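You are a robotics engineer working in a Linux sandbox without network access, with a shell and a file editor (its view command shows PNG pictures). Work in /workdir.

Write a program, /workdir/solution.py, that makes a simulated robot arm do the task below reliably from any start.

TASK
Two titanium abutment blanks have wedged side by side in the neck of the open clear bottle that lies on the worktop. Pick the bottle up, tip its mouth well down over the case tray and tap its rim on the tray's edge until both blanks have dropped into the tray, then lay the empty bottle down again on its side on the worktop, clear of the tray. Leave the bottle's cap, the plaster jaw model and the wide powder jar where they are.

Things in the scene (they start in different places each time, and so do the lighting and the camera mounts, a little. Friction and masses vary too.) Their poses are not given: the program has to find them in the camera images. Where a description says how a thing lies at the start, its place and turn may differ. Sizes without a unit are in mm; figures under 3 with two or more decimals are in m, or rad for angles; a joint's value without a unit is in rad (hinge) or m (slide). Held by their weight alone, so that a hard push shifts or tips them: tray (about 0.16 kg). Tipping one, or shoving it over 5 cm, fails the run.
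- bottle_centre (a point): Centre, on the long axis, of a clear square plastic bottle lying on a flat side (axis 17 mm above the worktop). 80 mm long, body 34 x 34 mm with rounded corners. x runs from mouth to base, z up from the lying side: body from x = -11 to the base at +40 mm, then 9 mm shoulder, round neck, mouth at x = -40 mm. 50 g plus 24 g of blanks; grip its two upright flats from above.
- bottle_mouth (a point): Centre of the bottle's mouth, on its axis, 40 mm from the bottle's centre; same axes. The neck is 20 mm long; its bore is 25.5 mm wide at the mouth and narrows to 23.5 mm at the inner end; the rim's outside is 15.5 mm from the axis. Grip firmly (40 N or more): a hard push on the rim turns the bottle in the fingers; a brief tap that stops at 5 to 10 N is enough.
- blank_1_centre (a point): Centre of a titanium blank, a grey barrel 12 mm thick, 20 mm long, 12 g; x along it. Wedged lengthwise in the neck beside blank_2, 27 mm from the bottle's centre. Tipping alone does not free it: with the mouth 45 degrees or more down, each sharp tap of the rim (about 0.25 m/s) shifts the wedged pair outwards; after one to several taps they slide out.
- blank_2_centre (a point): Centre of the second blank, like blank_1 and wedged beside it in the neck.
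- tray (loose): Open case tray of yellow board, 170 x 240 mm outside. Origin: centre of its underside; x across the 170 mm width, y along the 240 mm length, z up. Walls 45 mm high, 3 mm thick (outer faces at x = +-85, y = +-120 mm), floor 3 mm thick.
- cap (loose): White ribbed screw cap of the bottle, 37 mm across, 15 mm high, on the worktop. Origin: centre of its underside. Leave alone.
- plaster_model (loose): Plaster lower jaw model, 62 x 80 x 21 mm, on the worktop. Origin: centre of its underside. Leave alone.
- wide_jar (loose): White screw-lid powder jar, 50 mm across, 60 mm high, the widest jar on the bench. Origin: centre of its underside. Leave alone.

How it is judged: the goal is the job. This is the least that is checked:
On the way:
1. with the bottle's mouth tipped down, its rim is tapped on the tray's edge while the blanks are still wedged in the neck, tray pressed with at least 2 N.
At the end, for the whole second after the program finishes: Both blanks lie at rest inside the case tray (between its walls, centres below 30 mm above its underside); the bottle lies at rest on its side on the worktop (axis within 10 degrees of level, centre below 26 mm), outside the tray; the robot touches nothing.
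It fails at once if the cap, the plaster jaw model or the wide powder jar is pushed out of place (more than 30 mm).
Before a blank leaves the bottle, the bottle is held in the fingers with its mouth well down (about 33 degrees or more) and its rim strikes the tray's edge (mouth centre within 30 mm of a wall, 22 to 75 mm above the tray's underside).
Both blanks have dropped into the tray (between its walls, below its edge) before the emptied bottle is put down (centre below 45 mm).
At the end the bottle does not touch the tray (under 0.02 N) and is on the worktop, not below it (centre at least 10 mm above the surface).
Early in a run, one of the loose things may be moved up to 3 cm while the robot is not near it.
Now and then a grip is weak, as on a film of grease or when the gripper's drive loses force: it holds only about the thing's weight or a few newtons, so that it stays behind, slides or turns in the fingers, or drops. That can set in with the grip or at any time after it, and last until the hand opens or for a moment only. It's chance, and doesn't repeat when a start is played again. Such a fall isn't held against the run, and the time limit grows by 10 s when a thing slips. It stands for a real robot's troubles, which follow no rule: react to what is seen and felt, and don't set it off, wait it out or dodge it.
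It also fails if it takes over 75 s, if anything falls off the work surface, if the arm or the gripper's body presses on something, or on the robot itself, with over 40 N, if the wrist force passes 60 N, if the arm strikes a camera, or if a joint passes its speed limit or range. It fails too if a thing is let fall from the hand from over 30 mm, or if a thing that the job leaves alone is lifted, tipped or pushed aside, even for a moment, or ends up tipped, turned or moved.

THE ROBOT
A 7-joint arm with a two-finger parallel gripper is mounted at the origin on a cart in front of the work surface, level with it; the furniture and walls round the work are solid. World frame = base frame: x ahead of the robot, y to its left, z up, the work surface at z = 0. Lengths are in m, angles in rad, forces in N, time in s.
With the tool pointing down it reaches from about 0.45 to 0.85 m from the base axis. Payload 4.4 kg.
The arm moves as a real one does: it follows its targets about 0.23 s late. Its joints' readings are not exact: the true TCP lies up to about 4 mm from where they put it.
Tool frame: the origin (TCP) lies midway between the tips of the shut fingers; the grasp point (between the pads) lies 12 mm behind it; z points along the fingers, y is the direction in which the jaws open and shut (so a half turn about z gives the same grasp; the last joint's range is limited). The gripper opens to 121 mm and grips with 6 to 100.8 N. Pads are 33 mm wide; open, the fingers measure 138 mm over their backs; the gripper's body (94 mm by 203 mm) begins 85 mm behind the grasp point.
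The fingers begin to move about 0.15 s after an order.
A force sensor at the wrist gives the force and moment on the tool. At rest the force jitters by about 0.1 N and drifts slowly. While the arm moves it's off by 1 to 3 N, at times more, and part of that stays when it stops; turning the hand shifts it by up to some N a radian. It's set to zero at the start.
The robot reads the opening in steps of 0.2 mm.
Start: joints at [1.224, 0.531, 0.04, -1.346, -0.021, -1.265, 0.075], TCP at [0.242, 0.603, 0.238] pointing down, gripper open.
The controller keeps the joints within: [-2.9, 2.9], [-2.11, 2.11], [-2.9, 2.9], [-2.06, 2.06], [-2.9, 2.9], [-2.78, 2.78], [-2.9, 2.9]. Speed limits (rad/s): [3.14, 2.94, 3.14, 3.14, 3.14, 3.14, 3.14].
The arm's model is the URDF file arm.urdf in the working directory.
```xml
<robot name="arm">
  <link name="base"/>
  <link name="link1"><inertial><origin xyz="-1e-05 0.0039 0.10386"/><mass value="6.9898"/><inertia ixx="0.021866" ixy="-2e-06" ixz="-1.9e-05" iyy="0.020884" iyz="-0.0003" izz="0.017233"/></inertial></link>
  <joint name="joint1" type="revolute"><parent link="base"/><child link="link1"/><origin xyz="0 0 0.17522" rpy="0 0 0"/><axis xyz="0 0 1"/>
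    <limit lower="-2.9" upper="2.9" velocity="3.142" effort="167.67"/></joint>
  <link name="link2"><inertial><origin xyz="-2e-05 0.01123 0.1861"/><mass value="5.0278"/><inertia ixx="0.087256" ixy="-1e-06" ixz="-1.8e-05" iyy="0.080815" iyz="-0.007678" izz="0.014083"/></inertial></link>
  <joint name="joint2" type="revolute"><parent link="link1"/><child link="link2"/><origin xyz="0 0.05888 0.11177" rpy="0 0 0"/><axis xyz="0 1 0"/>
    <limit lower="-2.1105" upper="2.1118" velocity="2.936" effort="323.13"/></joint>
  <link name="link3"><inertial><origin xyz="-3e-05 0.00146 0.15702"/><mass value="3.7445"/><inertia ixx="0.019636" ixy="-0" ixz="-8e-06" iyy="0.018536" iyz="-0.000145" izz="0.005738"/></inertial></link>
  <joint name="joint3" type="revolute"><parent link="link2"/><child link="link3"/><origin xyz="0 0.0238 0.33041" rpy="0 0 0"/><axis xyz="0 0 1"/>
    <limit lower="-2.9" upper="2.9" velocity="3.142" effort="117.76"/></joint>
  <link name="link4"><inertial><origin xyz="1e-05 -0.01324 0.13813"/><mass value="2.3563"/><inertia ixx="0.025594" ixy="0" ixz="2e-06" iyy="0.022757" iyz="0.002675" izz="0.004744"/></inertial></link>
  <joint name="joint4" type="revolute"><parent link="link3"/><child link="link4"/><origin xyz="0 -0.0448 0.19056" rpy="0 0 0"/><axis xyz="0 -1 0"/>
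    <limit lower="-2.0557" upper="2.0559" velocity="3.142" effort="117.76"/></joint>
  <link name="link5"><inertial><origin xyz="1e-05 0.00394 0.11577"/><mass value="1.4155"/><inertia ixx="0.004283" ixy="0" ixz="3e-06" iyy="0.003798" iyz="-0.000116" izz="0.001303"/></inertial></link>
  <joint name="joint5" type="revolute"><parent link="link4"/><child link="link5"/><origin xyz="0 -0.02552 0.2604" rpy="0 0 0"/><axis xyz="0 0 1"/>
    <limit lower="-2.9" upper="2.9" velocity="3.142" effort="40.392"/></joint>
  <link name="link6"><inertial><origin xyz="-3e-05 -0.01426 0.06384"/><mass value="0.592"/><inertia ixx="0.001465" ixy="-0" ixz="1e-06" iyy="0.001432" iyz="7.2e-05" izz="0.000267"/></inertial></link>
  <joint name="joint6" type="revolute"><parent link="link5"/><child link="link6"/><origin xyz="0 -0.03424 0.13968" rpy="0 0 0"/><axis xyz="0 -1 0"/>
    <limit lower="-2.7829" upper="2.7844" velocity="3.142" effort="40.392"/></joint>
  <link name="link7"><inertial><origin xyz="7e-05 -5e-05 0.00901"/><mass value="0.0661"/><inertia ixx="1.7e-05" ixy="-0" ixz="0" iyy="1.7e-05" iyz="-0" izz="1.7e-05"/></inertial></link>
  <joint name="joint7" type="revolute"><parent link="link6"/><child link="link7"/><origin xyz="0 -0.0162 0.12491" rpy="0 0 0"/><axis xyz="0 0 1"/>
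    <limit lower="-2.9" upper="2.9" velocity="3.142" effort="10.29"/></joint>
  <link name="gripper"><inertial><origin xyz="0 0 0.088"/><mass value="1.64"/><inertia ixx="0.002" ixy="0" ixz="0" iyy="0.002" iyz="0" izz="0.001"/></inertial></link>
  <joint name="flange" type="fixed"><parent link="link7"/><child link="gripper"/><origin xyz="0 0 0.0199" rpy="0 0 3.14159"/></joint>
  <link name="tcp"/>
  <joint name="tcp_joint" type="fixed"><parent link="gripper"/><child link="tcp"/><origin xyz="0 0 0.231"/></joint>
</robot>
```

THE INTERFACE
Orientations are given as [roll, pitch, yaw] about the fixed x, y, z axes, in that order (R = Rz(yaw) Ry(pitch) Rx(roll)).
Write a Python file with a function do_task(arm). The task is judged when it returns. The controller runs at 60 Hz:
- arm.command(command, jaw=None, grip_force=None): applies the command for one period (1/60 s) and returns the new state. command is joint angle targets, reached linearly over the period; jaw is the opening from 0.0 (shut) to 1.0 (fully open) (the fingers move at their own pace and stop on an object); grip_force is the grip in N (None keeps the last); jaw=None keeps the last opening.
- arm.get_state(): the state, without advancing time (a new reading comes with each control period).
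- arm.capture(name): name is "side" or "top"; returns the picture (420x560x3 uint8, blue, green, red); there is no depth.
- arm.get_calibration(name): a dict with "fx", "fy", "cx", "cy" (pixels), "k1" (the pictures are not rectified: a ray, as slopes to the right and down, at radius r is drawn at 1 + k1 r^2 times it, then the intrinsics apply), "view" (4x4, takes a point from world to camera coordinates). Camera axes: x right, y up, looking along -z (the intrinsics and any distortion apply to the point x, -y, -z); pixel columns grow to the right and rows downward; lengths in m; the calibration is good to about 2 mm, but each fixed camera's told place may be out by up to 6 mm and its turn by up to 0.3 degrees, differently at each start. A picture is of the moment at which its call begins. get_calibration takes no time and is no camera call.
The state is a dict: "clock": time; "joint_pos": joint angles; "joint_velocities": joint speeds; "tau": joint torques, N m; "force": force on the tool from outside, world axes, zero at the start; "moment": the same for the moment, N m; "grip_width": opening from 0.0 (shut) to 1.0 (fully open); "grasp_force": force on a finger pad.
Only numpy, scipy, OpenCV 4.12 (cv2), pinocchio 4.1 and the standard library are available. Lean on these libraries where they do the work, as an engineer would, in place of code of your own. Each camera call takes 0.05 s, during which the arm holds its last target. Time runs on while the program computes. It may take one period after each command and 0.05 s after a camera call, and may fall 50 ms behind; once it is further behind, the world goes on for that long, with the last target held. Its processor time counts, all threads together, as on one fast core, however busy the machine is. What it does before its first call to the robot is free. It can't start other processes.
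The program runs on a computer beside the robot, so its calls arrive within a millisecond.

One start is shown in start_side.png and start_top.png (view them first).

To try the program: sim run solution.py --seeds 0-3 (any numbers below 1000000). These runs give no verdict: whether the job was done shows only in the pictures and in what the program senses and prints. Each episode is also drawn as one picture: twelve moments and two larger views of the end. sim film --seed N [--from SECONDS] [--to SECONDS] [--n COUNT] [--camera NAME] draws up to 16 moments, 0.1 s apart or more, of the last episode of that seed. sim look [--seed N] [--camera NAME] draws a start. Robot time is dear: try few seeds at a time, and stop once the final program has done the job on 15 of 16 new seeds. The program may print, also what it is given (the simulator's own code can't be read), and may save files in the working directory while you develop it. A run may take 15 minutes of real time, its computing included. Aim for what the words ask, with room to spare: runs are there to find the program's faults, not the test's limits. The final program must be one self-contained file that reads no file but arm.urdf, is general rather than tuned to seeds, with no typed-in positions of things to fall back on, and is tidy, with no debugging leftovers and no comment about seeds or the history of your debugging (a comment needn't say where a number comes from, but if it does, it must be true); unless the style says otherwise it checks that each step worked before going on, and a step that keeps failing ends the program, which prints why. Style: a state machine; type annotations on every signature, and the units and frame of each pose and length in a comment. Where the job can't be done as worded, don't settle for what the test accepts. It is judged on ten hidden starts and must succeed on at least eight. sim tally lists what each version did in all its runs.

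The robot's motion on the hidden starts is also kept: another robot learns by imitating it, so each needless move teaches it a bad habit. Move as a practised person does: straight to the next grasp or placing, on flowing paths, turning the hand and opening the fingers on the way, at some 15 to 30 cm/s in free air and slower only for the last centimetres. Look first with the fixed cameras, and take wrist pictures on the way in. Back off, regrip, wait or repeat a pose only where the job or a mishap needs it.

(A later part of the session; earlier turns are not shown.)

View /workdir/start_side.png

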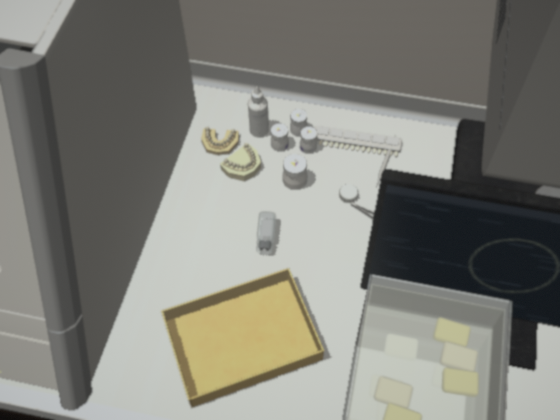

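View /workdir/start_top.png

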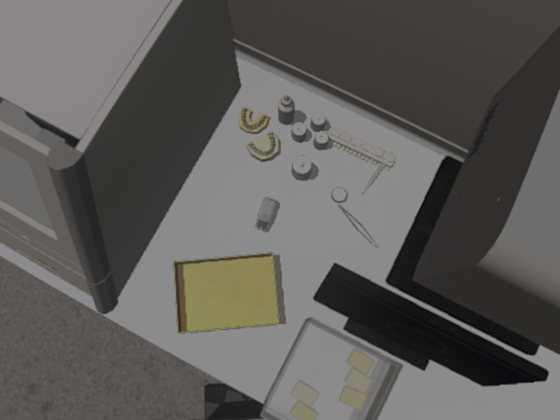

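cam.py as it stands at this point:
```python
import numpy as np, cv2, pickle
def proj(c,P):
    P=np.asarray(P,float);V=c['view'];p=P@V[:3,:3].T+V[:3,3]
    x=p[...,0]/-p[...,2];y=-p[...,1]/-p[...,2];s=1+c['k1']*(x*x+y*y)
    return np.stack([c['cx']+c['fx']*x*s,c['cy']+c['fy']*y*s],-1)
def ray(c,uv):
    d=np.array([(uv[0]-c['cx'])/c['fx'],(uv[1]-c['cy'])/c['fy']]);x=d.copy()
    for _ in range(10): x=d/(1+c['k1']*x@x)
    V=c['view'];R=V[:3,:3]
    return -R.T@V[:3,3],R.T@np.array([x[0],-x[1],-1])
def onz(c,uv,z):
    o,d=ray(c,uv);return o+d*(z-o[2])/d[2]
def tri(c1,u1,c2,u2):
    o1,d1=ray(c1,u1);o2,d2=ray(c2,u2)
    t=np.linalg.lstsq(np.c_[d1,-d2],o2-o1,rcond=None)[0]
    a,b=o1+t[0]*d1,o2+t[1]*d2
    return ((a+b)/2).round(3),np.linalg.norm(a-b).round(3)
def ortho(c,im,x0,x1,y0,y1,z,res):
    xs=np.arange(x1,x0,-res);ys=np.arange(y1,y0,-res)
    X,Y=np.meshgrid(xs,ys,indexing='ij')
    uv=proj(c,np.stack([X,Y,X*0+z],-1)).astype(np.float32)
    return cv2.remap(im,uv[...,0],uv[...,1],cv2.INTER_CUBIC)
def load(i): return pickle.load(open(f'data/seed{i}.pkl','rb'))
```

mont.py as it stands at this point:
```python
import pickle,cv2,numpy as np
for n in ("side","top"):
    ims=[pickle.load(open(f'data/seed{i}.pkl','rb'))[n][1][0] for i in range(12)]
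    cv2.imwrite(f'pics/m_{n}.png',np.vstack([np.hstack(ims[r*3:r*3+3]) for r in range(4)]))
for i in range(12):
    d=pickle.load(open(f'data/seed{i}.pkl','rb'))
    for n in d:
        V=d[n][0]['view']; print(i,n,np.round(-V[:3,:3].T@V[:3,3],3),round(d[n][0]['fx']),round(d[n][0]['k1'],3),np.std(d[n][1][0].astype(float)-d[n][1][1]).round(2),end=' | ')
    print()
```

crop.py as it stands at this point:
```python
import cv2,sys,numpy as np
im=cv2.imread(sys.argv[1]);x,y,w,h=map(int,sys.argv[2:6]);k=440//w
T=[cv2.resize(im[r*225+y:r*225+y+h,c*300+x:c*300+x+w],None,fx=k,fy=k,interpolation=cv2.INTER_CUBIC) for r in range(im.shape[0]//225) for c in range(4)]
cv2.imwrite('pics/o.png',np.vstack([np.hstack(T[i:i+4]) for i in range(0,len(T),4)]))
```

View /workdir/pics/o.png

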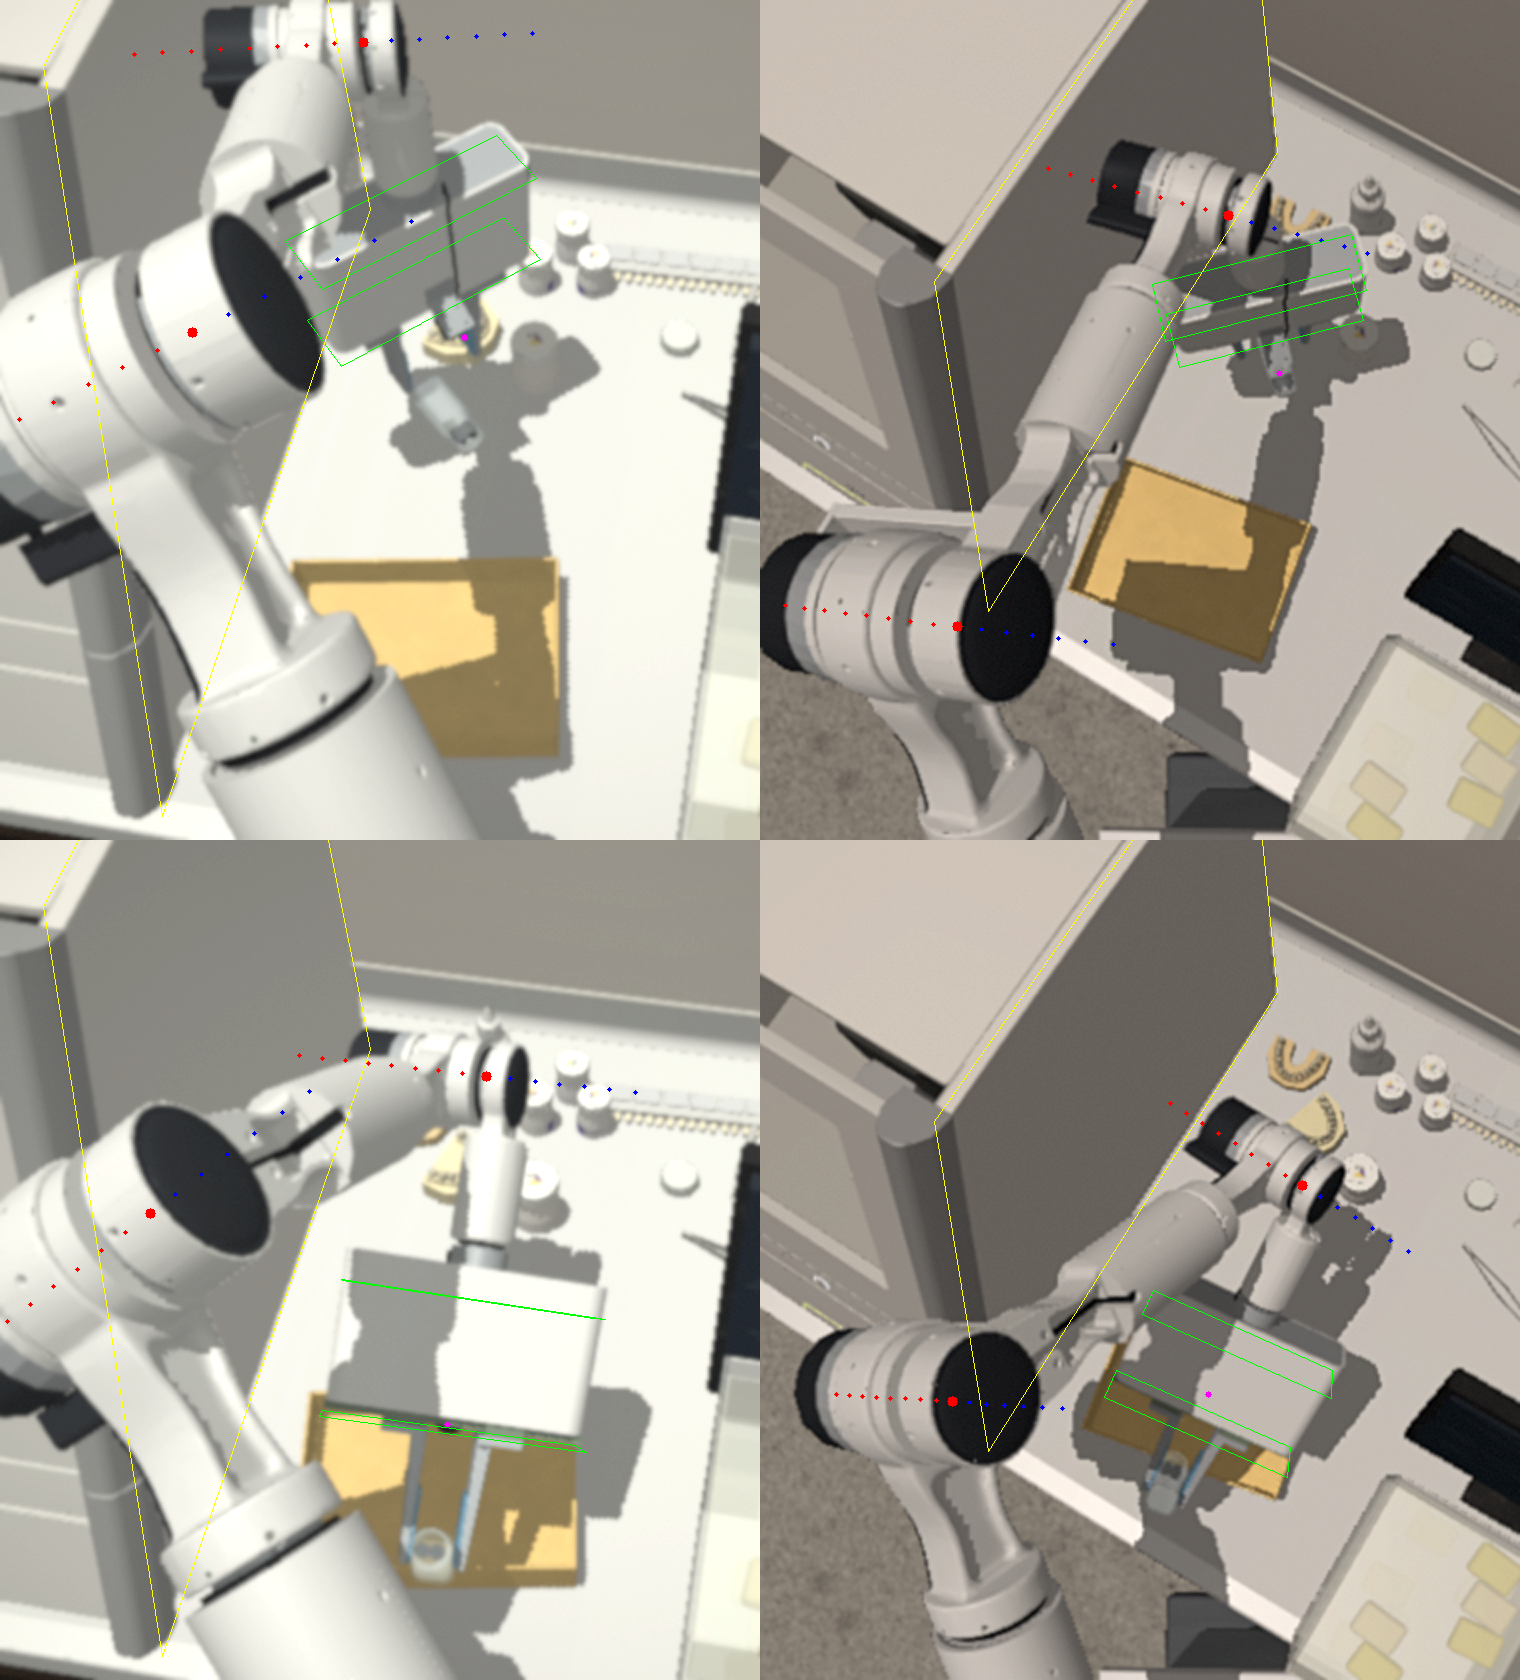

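```bash
cd /workdir; cat > part_a.py <<'E'
"""Tap two wedged blanks out of a bottle into a tray, then lay the bottle down.

Lengths are in m, angles in rad, forces in N and times in s. Poses are pin.SE3
and, like points, in the world (robot base) frame unless a comment names another:
  tool frame    origin at the TCP, z along the fingers, y across the jaws
  bottle frame  origin at its centre, x from mouth to base, z up when it lies flat
  tray frame    origin under its centre, x across its width, away from the robot
  bench frame   the world turned about z: u into the bench, v along it to the left
"""
from __future__ import annotations

import itertools
from collections import deque
from dataclasses import dataclass, replace
from enum import Enum, auto
from typing import Any, Callable, Iterator, Sequence

import cv2
import numpy as np
import pinocchio as pin

Array = np.ndarray
cv2.setNumThreads(1)


class Failure(Exception):
    """A step cannot be done, or keeps failing."""


def turn(axis: str, angle: float) -> Array:
    """Rotation matrix for an angle (rad) about "x", "y" or "z"."""
    return pin.utils.rotate(axis, float(angle))


def planar_pose(x: float, y: float, z: float, yaw: float) -> pin.SE3:
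    """Level pose at (x, y, z) (m, world), turned by yaw (rad)."""
    return pin.SE3(turn("z", yaw), np.array([x, y, z], float))


def yaw_of(pose: pin.SE3) -> float:
    """Heading (rad, world) of a pose's x axis."""
    return float(np.arctan2(pose.rotation[1, 0], pose.rotation[0, 0]))


def apply(pose: pin.SE3, points: Array) -> Array:
    """Points (..., 3; m) taken from a pose's own frame to its parent's."""
    return points @ pose.rotation.T + pose.translation


def box(xs: Sequence[float], ys: Sequence[float], zs: Sequence[float]) -> Array:
    """Every combination of the given coordinates (m), as rows."""
    return np.array(list(itertools.product(xs, ys, zs)), float)


def barrel(xs: Sequence[float], radius: float, centres: Sequence[Sequence[float]]) -> Array:
    """Points (m) on circles about the (y, z) centres, in the planes x = xs."""
    angles = np.linspace(0.0, 2 * np.pi, 16, endpoint=False)
    return np.array([(x, y + radius * np.cos(a), z + radius * np.sin(a))
                     for x in xs for y, z in centres for a in angles])


# ---------------------------------------------------------------- shapes (m)

BOTTLE_HALF_WIDTH = 0.017
RIM_RADIUS = 0.0155
MOUTH = np.array([-0.040, 0.0, 0.0])              # bottle frame
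BLANKS_CENTRE = np.array([-0.027, 0.0, 0.0])      # bottle frame
TRAY_HALF = np.array([0.085, 0.120])              # tray frame, outer faces
TRAY_HEIGHT = 0.045
TRAY_BOARD = 0.003                                # walls and floor
JAW_STROKE = 0.121
FINGER_THICKNESS = 0.0085
GRASP_POINT = np.array([0.0, 0.0, -0.012])        # tool frame


@dataclass(frozen=True)
class Shape:
    """A convex solid, and the kind of edge that its outline makes in a picture."""
    vertices: Array     # m, in the frame of the thing it belongs to
    cue: str            # "any" contrast, or "dark" or "yellow" on the inside
    samples: int        # points tested along the outline
    weight: float = 1.0


BOTTLE = Shape(np.vstack([
    barrel((-0.011, 0.040), 0.005, list(itertools.product((-0.012, 0.012), repeat=2))),
    barrel((-0.040,), RIM_RADIUS, [(0.0, 0.0)])]), "any", 48)
BLANKS = Shape(barrel((-0.037, -0.017), 0.0058, [(-0.006, 0.0), (0.006, 0.0)]), "dark", 20, 0.6)
TRAY = Shape(box((-TRAY_HALF[0], TRAY_HALF[0]), (-TRAY_HALF[1], TRAY_HALF[1]),
                 (0.0, TRAY_HEIGHT)), "yellow", 90)

BENCH = turn("z", np.radians(-30.0))              # bench axes in the world


# -------------------------------------------------------------------- vision

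class Camera:
    """A fixed camera, whose told pose can be corrected by what it sees."""

    def __init__(self, calibration: dict[str, Any]) -> None:
        self.focal = np.array([calibration["fx"], calibration["fy"]])     # px
        self.centre = np.array([calibration["cx"], calibration["cy"]])    # px
        self.k1 = calibration["k1"]
        self.view = np.diag([1.0, -1.0, -1.0, 1.0]) @ calibration["view"]  # world to camera

    @property
    def position(self) -> Array:
        """Place of the lens (m, world)."""
        return -self.view[:3, :3].T @ self.view[:3, 3]

    def project(self, points: Array) -> Array:
        """Pixels (..., 2) of points (..., 3; m, world)."""
        local = points @ self.view[:3, :3].T + self.view[:3, 3]
        slopes = local[..., :2] / local[..., 2:]
        stretch = 1.0 + self.k1 * (slopes ** 2).sum(-1, keepdims=True)
        return self.centre + self.focal * slopes * stretch

    def on_plane(self, pixels: Array, height: float) -> Array:
        """Points (n, 3; m, world) at z = height that are seen at pixels (n, 2)."""
        matrix = np.array([[self.focal[0], 0, self.centre[0]],
                           [0, self.focal[1], self.centre[1]], [0, 0, 1.0]])
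        slopes = cv2.undistortPoints(np.asarray(pixels, float).reshape(-1, 1, 2), matrix,
                                     np.array([self.k1, 0.0, 0.0, 0.0]))[:, 0]
        rays = np.c_[slopes, np.ones(len(slopes))] @ self.view[:3, :3]
        return self.position + rays * (height - self.position[2]) / rays[:, 2:]

    def correct(self, seen: pin.SE3, true: pin.SE3) -> None:
        """Move the camera so that a thing found at `seen` is from now on found at `true`."""
        self.view = self.view @ (seen * true.inverse()).homogeneous


def sample(image: Array, pixels: Array) -> Array:
    """Values of an image at pixels (rows, columns, 2), interpolated."""
    return cv2.remap(image, np.asarray(pixels, np.float32), None, cv2.INTER_LINEAR,
                     borderMode=cv2.BORDER_REPLICATE)


def gradient(image: Array) -> tuple[Array, Array]:
    """Change per pixel to the right and downward."""
    return (cv2.Sobel(image, cv2.CV_32F, 1, 0, scale=0.125),
            cv2.Sobel(image, cv2.CV_32F, 0, 1, scale=0.125))


def saturate(edge: Array, knee: float) -> Array:
    """Squash edge strengths to -1..1, so that a hard shadow cannot outvote a faint outline."""
    return edge / (np.abs(edge) + knee)


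class Picture:
    """One picture, in logarithms so that contrast does not depend on the light."""
    LOG = np.log(np.arange(256, dtype=np.float32) + 6.0)

    def __init__(self, camera: Camera, image: Array, tool: pin.SE3) -> None:
        self.camera = camera
        self.tool = tool        # tool pose (world) when the picture was taken
        blue, green, red = (cv2.GaussianBlur(cv2.LUT(channel, self.LOG), (3, 3), 0.6)
                            for channel in cv2.split(image))
        self.red = red
        self.yellow = 0.5 * (red + green) - blue
        (rx, ry), (bx, by) = gradient(red), gradient(blue)
        self.edges = {"dark": cv2.merge([rx, ry]),
                      "yellow": cv2.merge(gradient(-self.yellow)),
                      "any": cv2.merge([rx * rx + bx * bx, rx * ry + bx * by, ry * ry + by * by])}

    def edge_score(self, cue: str, pixels: Array, normals: Array) -> Array:
        """How well (up to 1) the picture at pixels shows edges with these outward normals."""
        values = sample(self.edges[cue], pixels)
        nx, ny = normals.astype(np.float32).T
        if cue != "any":
            return saturate(values[..., 0] * nx + values[..., 1] * ny, 0.08)
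        across = values[..., 0] * nx * nx + values[..., 1] * 2 * nx * ny + values[..., 2] * ny * ny
        along = values[..., 0] + values[..., 2] - across
        return (saturate(np.sqrt(np.abs(across)), 0.06)
                - 0.5 * saturate(np.sqrt(np.abs(along)), 0.06))


def outline(camera: Camera, shape: Shape, pose: pin.SE3) -> tuple[Array, Array]:
    """Evenly spread points (m, world) on a shape's outline, and its normals in the picture."""
    vertices = apply(pose, shape.vertices)
    pixels = camera.project(vertices)
    hull = cv2.convexHull(pixels.astype(np.float32), returnPoints=False)[:, 0]
    following = np.roll(hull, -1)
    sides = pixels[following] - pixels[hull]
    lengths = np.linalg.norm(sides, axis=1)
    ends = np.cumsum(lengths)
    along = (np.arange(shape.samples) + 0.5) * ends[-1] / shape.samples
    side = np.searchsorted(ends, along)
    back = ((ends[side] - along) / lengths[side])[:, None]
    points = back * vertices[hull[side]] + (1 - back) * vertices[following[side]]
    return points, np.c_[sides[side, 1], -sides[side, 0]] / lengths[side, None]


def nudged(pose: pin.SE3, twist: Array) -> pin.SE3:
    """A pose shifted by twist[:3] (m) and turned on the spot by twist[3:] (rad), world axes."""
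    return pin.SE3(pin.exp3(twist[3:]) @ pose.rotation, pose.translation + twist[:3])


def fit(pictures: Sequence[Picture], shapes: Sequence[Shape], pose: pin.SE3, steps: Array,
        reach: Sequence[int], carried: bool = False) -> tuple[pin.SE3, float]:
    """The pose near `pose` whose outlines match the pictures best, and its score (up to 1).

    A grid of +-reach times each of the steps (twists as in `nudged`) is searched, then ever
    finer grids. A carried thing moves with the tool, and its pose is for the last picture.
    """
    total_weight = len(pictures) * sum(shape.weight for shape in shapes)
    score = 0.0
    for scale in (1.0, 0.5, 0.25, 0.125):
        grid = np.indices([2 * n + 1 for n in reach]).reshape(len(reach), -1).T - reach
        twists = grid @ steps * scale
        scores = np.zeros(len(grid))
        for picture, shape in itertools.product(pictures, shapes):
            then = picture.tool * pictures[-1].tool.inverse() * pose if carried else pose
            points, normals = outline(picture.camera, shape, then)
            arms = points - then.translation
            moves = scale * (steps[:, None, :3] + np.cross(steps[:, None, 3:], arms))
            pixels = picture.camera.project(points)
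            flow = picture.camera.project(points + moves) - pixels
            moved = pixels + np.tensordot(grid.astype(np.float32), flow.astype(np.float32), 1)
            scores += shape.weight * picture.edge_score(shape.cue, moved, normals).mean(1)
        best = int(np.argmax(scores))
        pose, score = nudged(pose, twists[best]), scores[best] / total_weight
        reach = [2 if n and len(reach) < 4 else min(n, 1) for n in reach]
    return pose, float(score)


def planar_steps(shift: float, angle: float) -> Array:
    """Search steps in world x and y (m) and in yaw (rad)."""
    return np.diag([shift, shift, 0.0, 0.0, 0.0, angle])[[0, 1, 5]]


class BenchMap:
    """A raster over the open part of the worktop, rows along u and columns along v."""
    CELL = 0.002                                    # m
    U = np.arange(0.21, 0.86, CELL)                 # m, bench frame
    V = np.arange(0.00, 0.46, CELL)
    POINTS = np.stack(np.meshgrid(U, V, [0.0], indexing="ij"), -1)[:, :, 0] @ BENCH.T  # m, world

    @classmethod
    def draw(cls, camera: Camera, image: Array, height: float) -> Array:
        """An image redrawn on the raster, taking all it shows to be at z = height (m)."""
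        return sample(image, camera.project(cls.POINTS + (0.0, 0.0, height)))

    @classmethod
    def cells(cls, points: Array) -> Array:
        """Raster (column, row) of points (..., 3; m, world)."""
        return ((points @ BENCH)[..., 1::-1] - (cls.V[0], cls.U[0])) / cls.CELL

    @classmethod
    def footprint(cls, shape: Shape, pose: pin.SE3, margin: float = 0.0) -> Array:
        """Mask of the cells within `margin` (m) of those under a shape."""
        outside = np.ones(cls.POINTS.shape[:2], np.uint8)
        corners = cls.cells(apply(pose, shape.vertices)).round().astype(np.int32)
        cv2.fillConvexPoly(outside, cv2.convexHull(corners), 0)
        return cv2.distanceTransform(outside, cv2.DIST_L2, 3) * cls.CELL <= margin


def find_tray(pictures: Sequence[Picture]) -> pin.SE3:
    """Find the tray, and use it to bring the two cameras into agreement."""
    found = []
    for picture in pictures:
        yellow = BenchMap.draw(picture.camera, picture.yellow, TRAY_HEIGHT / 2)
        mask = (yellow > np.percentile(yellow, 40) + 0.22).astype(np.uint8)
        contours, _ = cv2.findContours(mask, cv2.RETR_EXTERNAL, cv2.CHAIN_APPROX_SIMPLE)
        if not contours:
            raise Failure("no tray in sight")
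        cells = cv2.boxPoints(cv2.minAreaRect(max(contours, key=cv2.contourArea)))
        corners = (cells[:, ::-1] * BenchMap.CELL + (BenchMap.U[0], BenchMap.V[0])) @ BENCH[:2, :2].T
        width = min(corners[1] - corners[0], corners[2] - corners[1], key=np.linalg.norm)
        width *= np.sign(width @ BENCH[:2, 0])
        guess = planar_pose(*corners.mean(0), 0.0, np.arctan2(width[1], width[0]))
        pose, score = fit([picture], [TRAY], guess, planar_steps(0.002, 0.015), (5, 5, 4))
        if score < 0.3:
            raise Failure("the yellow thing in sight does not have the tray's outline")
        found.append(pose)
    tray = pin.SE3.Interpolate(found[0], found[1], 0.5)
    for picture, pose in zip(pictures, found):
        picture.camera.correct(pose, tray)
    return tray


def track_tray(pictures: Sequence[Picture], tray: pin.SE3) -> pin.SE3:
    """The tray's present pose, within some 35 mm and 0.2 rad of its last."""
    near, near_score = fit(pictures, [TRAY], tray, planar_steps(0.001, 0.005), (2, 2, 2))
    far, far_score = fit(pictures, [replace(TRAY, samples=60)], tray,
                         planar_steps(0.005, 0.05), (7, 7, 4))
    return far if far_score > near_score + 0.04 else near


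def lying_height(centre: Array, tray: pin.SE3) -> float:
    """Height (m) of the bottle's axis if it lies flat at `centre` (m, world)."""
    in_tray = np.all(np.abs(tray.actInv(centre)[:2]) < TRAY_HALF)
    return BOTTLE_HALF_WIDTH + (TRAY_BOARD if in_tray else 0.0)


def bottle_candidates(top: Picture, loaded: bool, count: int) -> Iterator[pin.SE3]:
    """Rough poses where the top picture has edges like those of the lying bottle."""
    plane = top.camera.project(BenchMap.POINTS + (0.0, 0.0, BOTTLE_HALF_WIDTH))
    corner = np.floor(plane.min((0, 1))).astype(int)
    width, height = np.ceil(plane.max((0, 1))).astype(int) - corner
    pad = 24                                        # px, more than half a bottle
    pixels = np.dstack(np.meshgrid(np.arange(-pad, width + pad), np.arange(-pad, height + pad)))
    pixels = (pixels + corner).astype(np.float32)
    angles = np.arange(8) * np.pi / 8
    edges = [cv2.dilate(top.edge_score("any", pixels, np.array([np.cos(a), np.sin(a)])),
                        np.ones((2, 2))) for a in angles]
    red = sample(top.red, pixels)
    dark = np.clip(cv2.GaussianBlur(red, (0, 0), 7) - cv2.GaussianBlur(red, (0, 0), 2), 0, 0.25)

    def shifted(image: Array, offset: Array) -> Array:
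        x, y = offset.round().astype(int) + pad
        return image[y:y + height, x:x + width]

    middle = BenchMap.POINTS.mean((0, 1))
    yaws = np.arange(36) * np.pi / 18
    scores = np.zeros((len(yaws), height, width), np.float32)
    for score, yaw in zip(scores, yaws):
        pose = planar_pose(*middle[:2], BOTTLE_HALF_WIDTH, yaw)
        origin = top.camera.project(pose.translation)
        points, normals = outline(top.camera, replace(BOTTLE, samples=32), pose)
        bins = np.round(np.arctan2(normals[:, 1], normals[:, 0]) * 8 / np.pi).astype(int) % 8
        for offset, index in zip(top.camera.project(points) - origin, bins):
            score += shifted(edges[index], offset)
        if loaded:
            score += len(points) * shifted(dark, top.camera.project(pose.act(BLANKS_CENTRE)) - origin)
    best = np.zeros((height, width), np.float32)
    cv2.fillConvexPoly(best, cv2.convexHull((plane[::4, ::4] - corner).reshape(-1, 2).astype(np.int32)), 1)
    best *= scores.max(0)
    for _ in range(count):
        column, row = cv2.minMaxLoc(best)[3]
        centre = top.camera.on_plane(corner + (column, row), BOTTLE_HALF_WIDTH)[0]
        yield planar_pose(*centre, yaws[np.argmax(scores[:, row, column])])
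        cv2.circle(best, (column, row), 6, 0, -1)


def fit_lying_bottle(pictures: Sequence[Picture], guess: pin.SE3,
                     loaded: bool) -> tuple[pin.SE3, float]:
    """Pose and score of a bottle lying within some 8 mm and 0.2 rad of the guess."""
    shapes = [BOTTLE, BLANKS] if loaded else [BOTTLE]
    return fit(pictures, shapes, guess, planar_steps(0.002, 0.05), (4, 4, 4))
E
cat > tv.py <<'E'
import sys,time,pickle
from part_a import *
o=[];res={}
for i in range(40):
    d=pickle.load(open(f'data/seed{i}.pkl','rb'));t=[time.process_time()]
    P=[Picture(Camera(d[n][0]),d[n][1][0],pin.SE3.Identity()) for n in('side','top')];t.append(time.process_time())
    tray=find_tray(P);t.append(time.process_time())
    C=list(bottle_candidates(P[1],True,6));t.append(time.process_time())
    F=[fit_lying_bottle(P,c,True) for c in C];t.append(time.process_time())
    t2=track_tray(P,tray);t.append(time.process_time())
    b,s=max(F,key=lambda f:f[1]);sc=np.array([f[1] for f in F])
    other=max([f[1] for f in F if np.linalg.norm(f[0].translation-b.translation)>.02])
    one=[fit_lying_bottle([p],b,True)[0] for p in P];dd=b.rotation.T@(one[0].translation-one[1].translation)*1e3
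    print(i,tray.translation[:2].round(3),round(np.degrees(yaw_of(tray))),'b',(b.translation@BENCH)[:2].round(3),round(np.degrees(yaw_of(b))),'sc %.2f other %.2f rank %d'%(s,other,sc.argmax()),dd[:2].round(1),round(np.degrees(yaw_of(one[0])-yaw_of(one[1]))),(np.diff(t)*1e3).round())
    res[i]=(tray.homogeneous,b.homogeneous)
    for p,n in zip(P,('side','top')):
        c=p.camera.project(b.translation)-30;k=3
        im=cv2.warpAffine(d[n][1][0],np.array([[k,0,-c[0]*k],[0,k,-c[1]*k]]),(60*k,60*k),flags=cv2.INTER_CUBIC);im=cv2.convertScaleAbs(im,alpha=1.4 if n=='top' else 1)
        for sh in(BOTTLE,BLANKS):
            for u in (p.camera.project(outline(p.camera,sh,b)[0])-c)*k: im[int(round(u[1])),int(round(u[0]))]=(0,0,255)
        cv2.putText(im,str(i),(3,15),0,.5,(0,155,0));o.append(im)
cv2.imwrite('pics/o.png',np.vstack([np.hstack(o[r*10:r*10+10]) for r in range(8)]))
pickle.dump(res,open('data/poses.pkl','wb'))
E
python tv.py
```

View /workdir/pics/o.png

```text
0 [0.464 0.058] -20 b [0.627 0.317] 18 sc 0.50 other 0.34 rank 0 [0.3 4.9] -1 [21. 29. 92. 35.  9.]
1 [0.424 0.02 ] 2 b [0.599 0.345] 1 sc 0.50 other 0.29 rank 0 [ 4.2 -0.6] 0 [16. 18. 79. 37. 11.]
2 [0.456 0.027] -17 b [0.643 0.307] -54 sc 0.47 other 0.42 rank 2 [-1.6 -0.1] 0 [ 8. 18. 82. 51. 10.]
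3 [ 0.457 -0.02 ] -3 b [0.607 0.267] -33 sc 0.57 other 0.31 rank 0 [-1.1 -0.7] 1 [ 8. 19. 78. 38. 10.]
4 [0.477 0.044] -18 b [0.659 0.2  ] -22 sc 0.55 other 0.31 rank 0 [-0.6  0.8] -1 [ 7. 18. 77. 41. 10.]
5 [0.433 0.064] -12 b [0.618 0.202] -49 sc 0.56 other 0.35 rank 0 [ 1.4 -1.5] -1 [ 8. 18. 75. 38.  9.]
6 [0.468 0.013] -13 b [0.627 0.233] 33 sc 0.48 other 0.37 rank 0 [-1.5  1.9] 1 [ 7. 18. 75. 36.  9.]
7 [0.512 0.029] -14 b [0.625 0.264] 23 sc 0.57 other 0.32 rank 0 [0.2 1. ] 1 [ 7. 18. 84. 38. 10.]
8 [0.435 0.039] 2 b [0.628 0.185] -24 sc 0.54 other 0.34 rank 0 [ 1.2 -2.2] -1 [ 7. 17. 71. 36. 10.]
9 [0.435 0.071] 2 b [0.65  0.291] 25 sc 0.47 other 0.36 rank 0 [-3.2  3.2] -1 [ 7. 18. 75. 37.  9.]
10 [ 0.482 -0.005] -3 b [0.649 0.245] -20 sc 0.49 other 0.32 rank 0 [-0.4 -0.4] 0 [ 8. 18. 69. 37.  9.]
11 [ 0.506 -0.047] 6 b [0.662 0.122] 145 sc 0.38 other 0.35 rank 5 [ 4.3 -0. ] 0 [ 7. 16. 71. 35.  9.]
12 [0.459 0.041] -15 b [0.629 0.142] -34 sc 0.57 other 0.33 rank 0 [-0.2 -1. ] -1 [ 7. 16. 66. 34.  9.]
13 [0.486 0.036] -13 b [0.574 0.295] -54 sc 0.52 other 0.35 rank 0 [-2.4 -1.6] 2 [ 7. 17. 68. 35.  9.]
14 [0.429 0.007] 2 b [0.648 0.235] -30 sc 0.55 other 0.34 rank 0 [ 0.2 -1.3] -1 [ 8. 17. 67. 35.  9.]
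15 [0.438 0.007] -19 b [0.637 0.161] -24 sc 0.52 other 0.37 rank 0 [-1.7  0.6] -1 [ 7. 18. 70. 36.  9.]
16 [0.52  0.029] -10 b [0.673 0.21 ] 27 sc 0.53 other 0.37 rank 0 [1.2 0.2] 3 [ 7. 18. 73. 35.  9.]
17 [0.471 0.021] -9 b [0.584 0.211] 15 sc 0.51 other 0.40 rank 0 [-0.5 -0.1] -1 [ 8. 17. 71. 35.  9.]
18 [0.48  0.064] -18 b [0.608 0.294] 7 sc 0.56 other 0.31 rank 0 [1.8 2.6] -1 [ 7. 17. 68. 35.  9.]
19 [0.452 0.006] -18 b [0.632 0.289] 8 sc 0.55 other 0.34 rank 0 [1.2 1.1] 1 [ 7. 20. 68. 35.  9.]
20 [ 0.484 -0.022] -5 b [0.66  0.199] 56 sc 0.49 other 0.43 rank 3 [0.5 3.3] 5 [ 7. 17. 68. 35.  9.]
21 [0.432 0.049] -18 b [0.602 0.299] -43 sc 0.48 other 0.32 rank 0 [-5.4 -2. ] 0 [ 8. 18. 82. 46. 14.]
22 [0.45  0.047] -1 b [0.532 0.297] 41 sc 0.53 other 0.29 rank 0 [-1.9  2.3] -2 [ 8. 17. 71. 36.  9.]
23 [0.429 0.028] -17 b [0.765 0.186] -98 sc 0.34 other 0.30 rank 5 [3.6 1.5] -7 [ 8. 19. 71. 36.  9.]
24 [0.46  0.004] 5 b [0.558 0.288] -13 sc 0.53 other 0.37 rank 0 [ 1.4 -0.4] -2 [ 7. 18. 70. 36.  9.]
25 [0.456 0.027] -9 b [0.625 0.218] 19 sc 0.41 other 0.39 rank 0 [0.1 1. ] 1 [ 7. 18. 70. 36.  9.]
26 [0.458 0.051] 0 b [0.581 0.238] -25 sc 0.57 other 0.36 rank 0 [-1.7  0. ] 0 [ 7. 18. 72. 35.  9.]
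27 [0.457 0.03 ] -11 b [0.552 0.296] -31 sc 0.52 other 0.32 rank 0 [ 3.4 -0.9] 1 [ 7. 18. 69. 36.  9.]
28 [0.438 0.079] 4 b [0.585 0.318] -22 sc 0.52 other 0.36 rank 0 [-2.4 -0.7] 0 [ 7. 18. 70. 36.  9.]
29 [0.452 0.065] -12 b [0.621 0.213] -13 sc 0.55 other 0.27 rank 0 [-0.2  1. ] 0 [ 8. 18. 73. 34.  9.]
30 [0.461 0.039] -3 b [0.601 0.264] -42 sc 0.48 other 0.36 rank 0 [-0.6 -1.6] 0 [ 9. 20. 95. 47. 10.]
31 [0.502 0.054] -19 b [0.647 0.271] 14 sc 0.49 other 0.40 rank 0 [4.  3.4] 5 [ 7. 17. 67. 36.  9.]
32 [ 0.488 -0.011] -11 b [0.602 0.36 ] 24 sc 0.54 other 0.29 rank 0 [-0.5  1.3] 0 [ 7. 18. 72. 36.  9.]
33 [0.48  0.052] -13 b [0.832 0.331] 86 sc 0.31 other 0.31 rank 4 [-9.7  3.1] -7 [ 8. 18. 71. 36.  9.]
34 [0.483 0.021] -1 b [0.613 0.272] 32 sc 0.50 other 0.36 rank 0 [0.4 0.6] 1 [ 7. 18. 71. 36.  9.]
35 [ 0.465 -0.021] -10 b [0.633 0.279] 7 sc 0.55 other 0.33 rank 0 [-1.6 -0.6] -3 [ 7. 17. 75. 34.  9.]
36 [0.452 0.043] 7 b [0.642 0.281] -38 sc 0.51 other 0.39 rank 0 [ 0.2 -1.1] -2 [ 7. 18. 71. 34.  9.]
37 [0.455 0.04 ] 0 b [0.643 0.171] -51 sc 0.52 other 0.26 rank 0 [-0.2 -1.8] 0 [ 7. 17. 66. 34.  9.]
38 [0.469 0.06 ] -2 b [0.66  0.142] -11 sc 0.55 other 0.37 rank 0 [-0.5  0.1] -4 [ 7. 18. 74. 39. 14.]
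39 [0.482 0.029] -11 b [0.565 0.295] -32 sc 0.55 other 0.27 rank 0 [-1.1 -1.6] 0 [ 9. 19. 71. 35.  9.]
```

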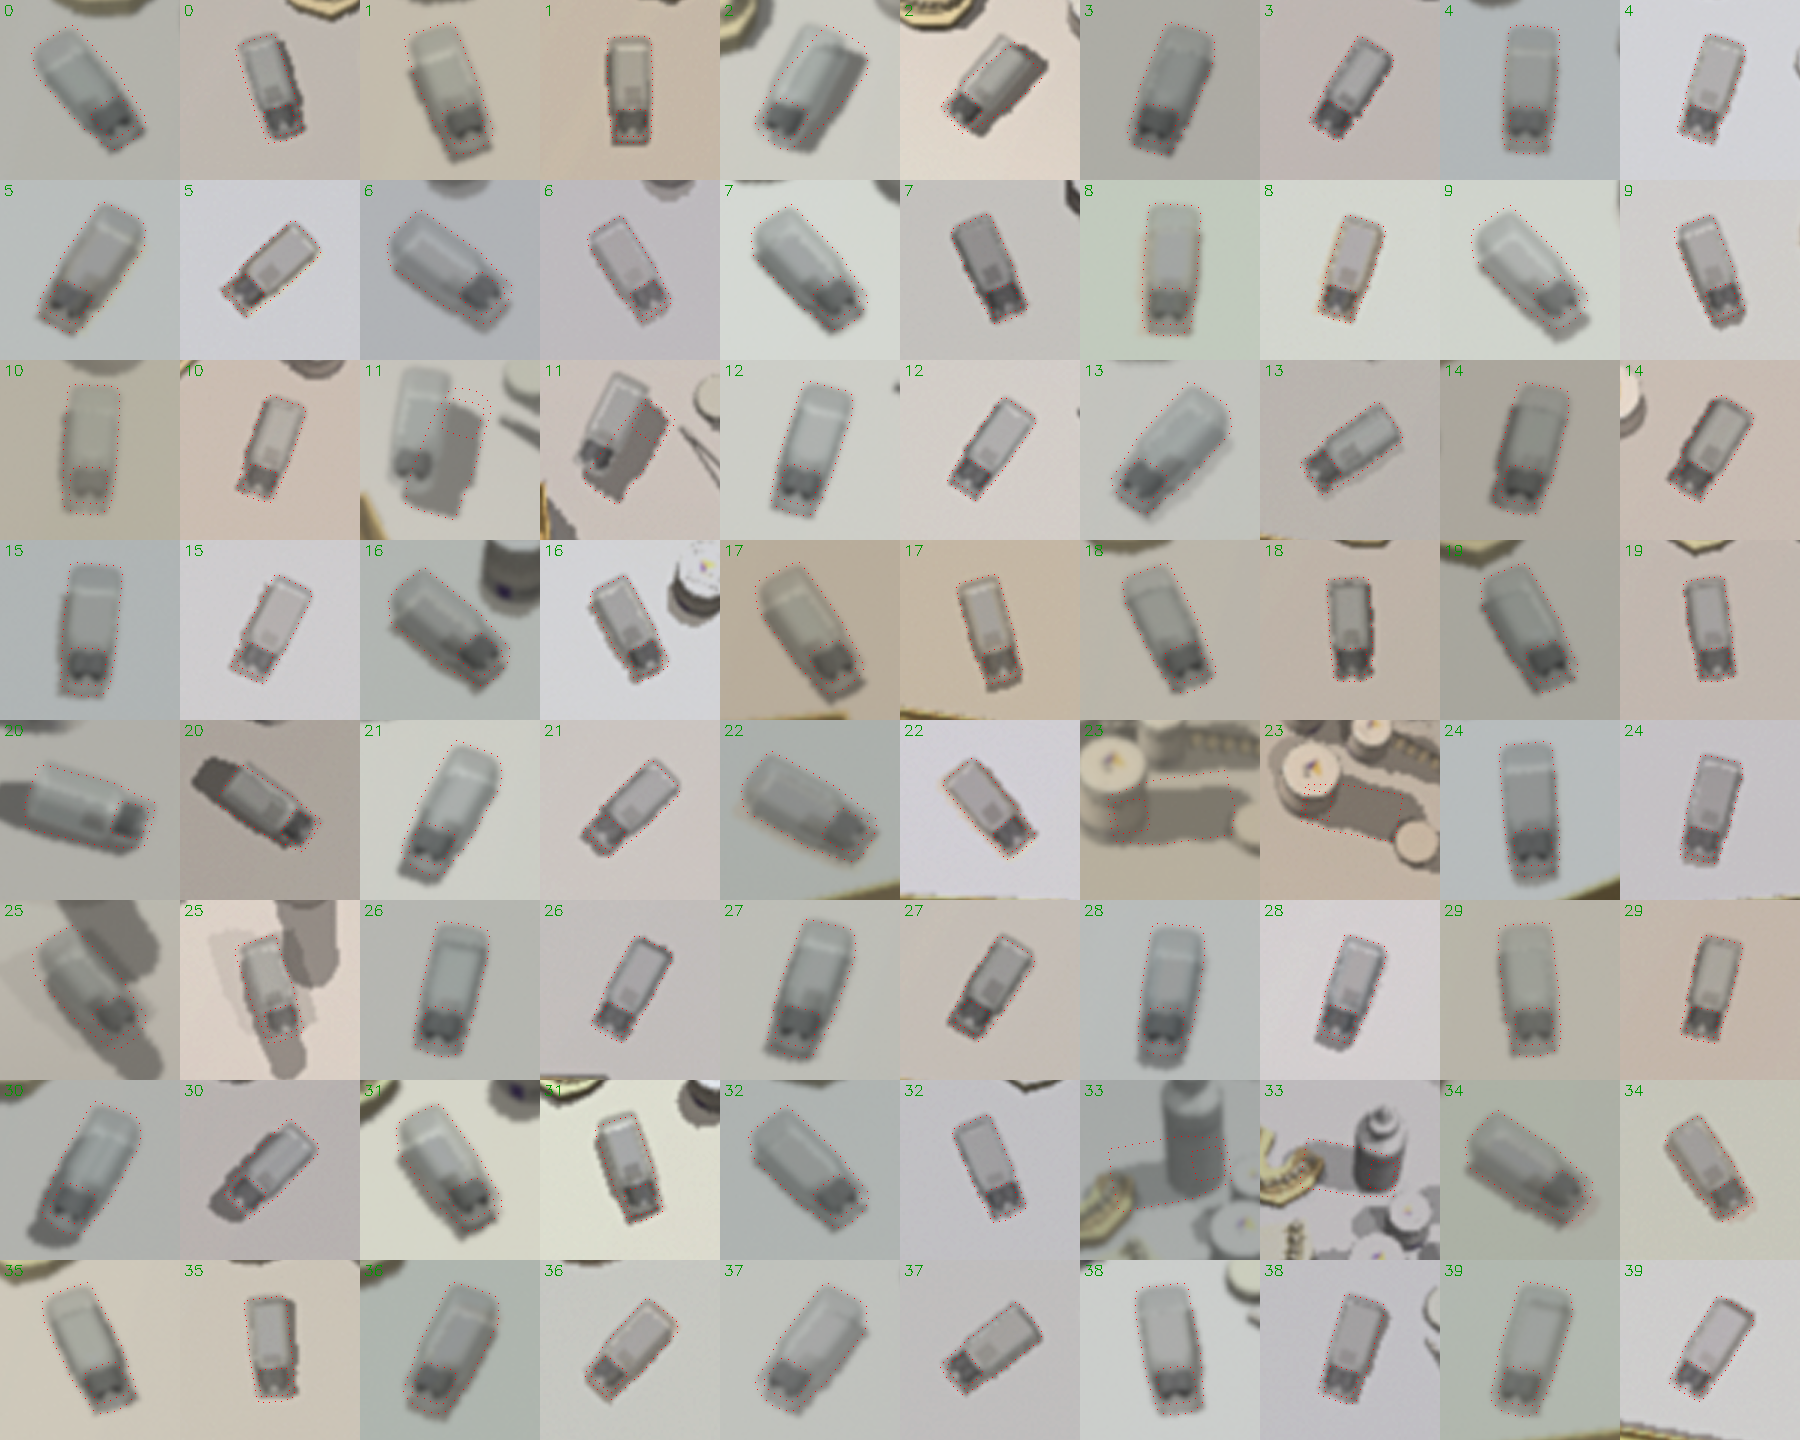

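```bash
cd /workdir; cat > o4.py <<'E'
from cam import *
o=[]
for i,(x,y) in {2:(.71,-.055),11:(.6,-.215),23:(.715,-.06),33:(.64,-.15),25:(.65,-.125),20:(.67,-.155)}.items():
    d=load(i)
    for n in d:
        c=proj(d[n][0],[x,y,.017])-37;k=6
        im=cv2.warpAffine(d[n][1][0],np.array([[k,0,-c[0]*k],[0,k,-c[1]*k]]),(75*k,75*k),flags=cv2.INTER_CUBIC);o.append(cv2.convertScaleAbs(im,alpha=240/np.percentile(im,95)))
cv2.imwrite('pics/o.png',np.vstack([np.hstack(o[r*4:r*4+4]) for r in range(3)]))
E
python o4.py
```

View /workdir/pics/o.png

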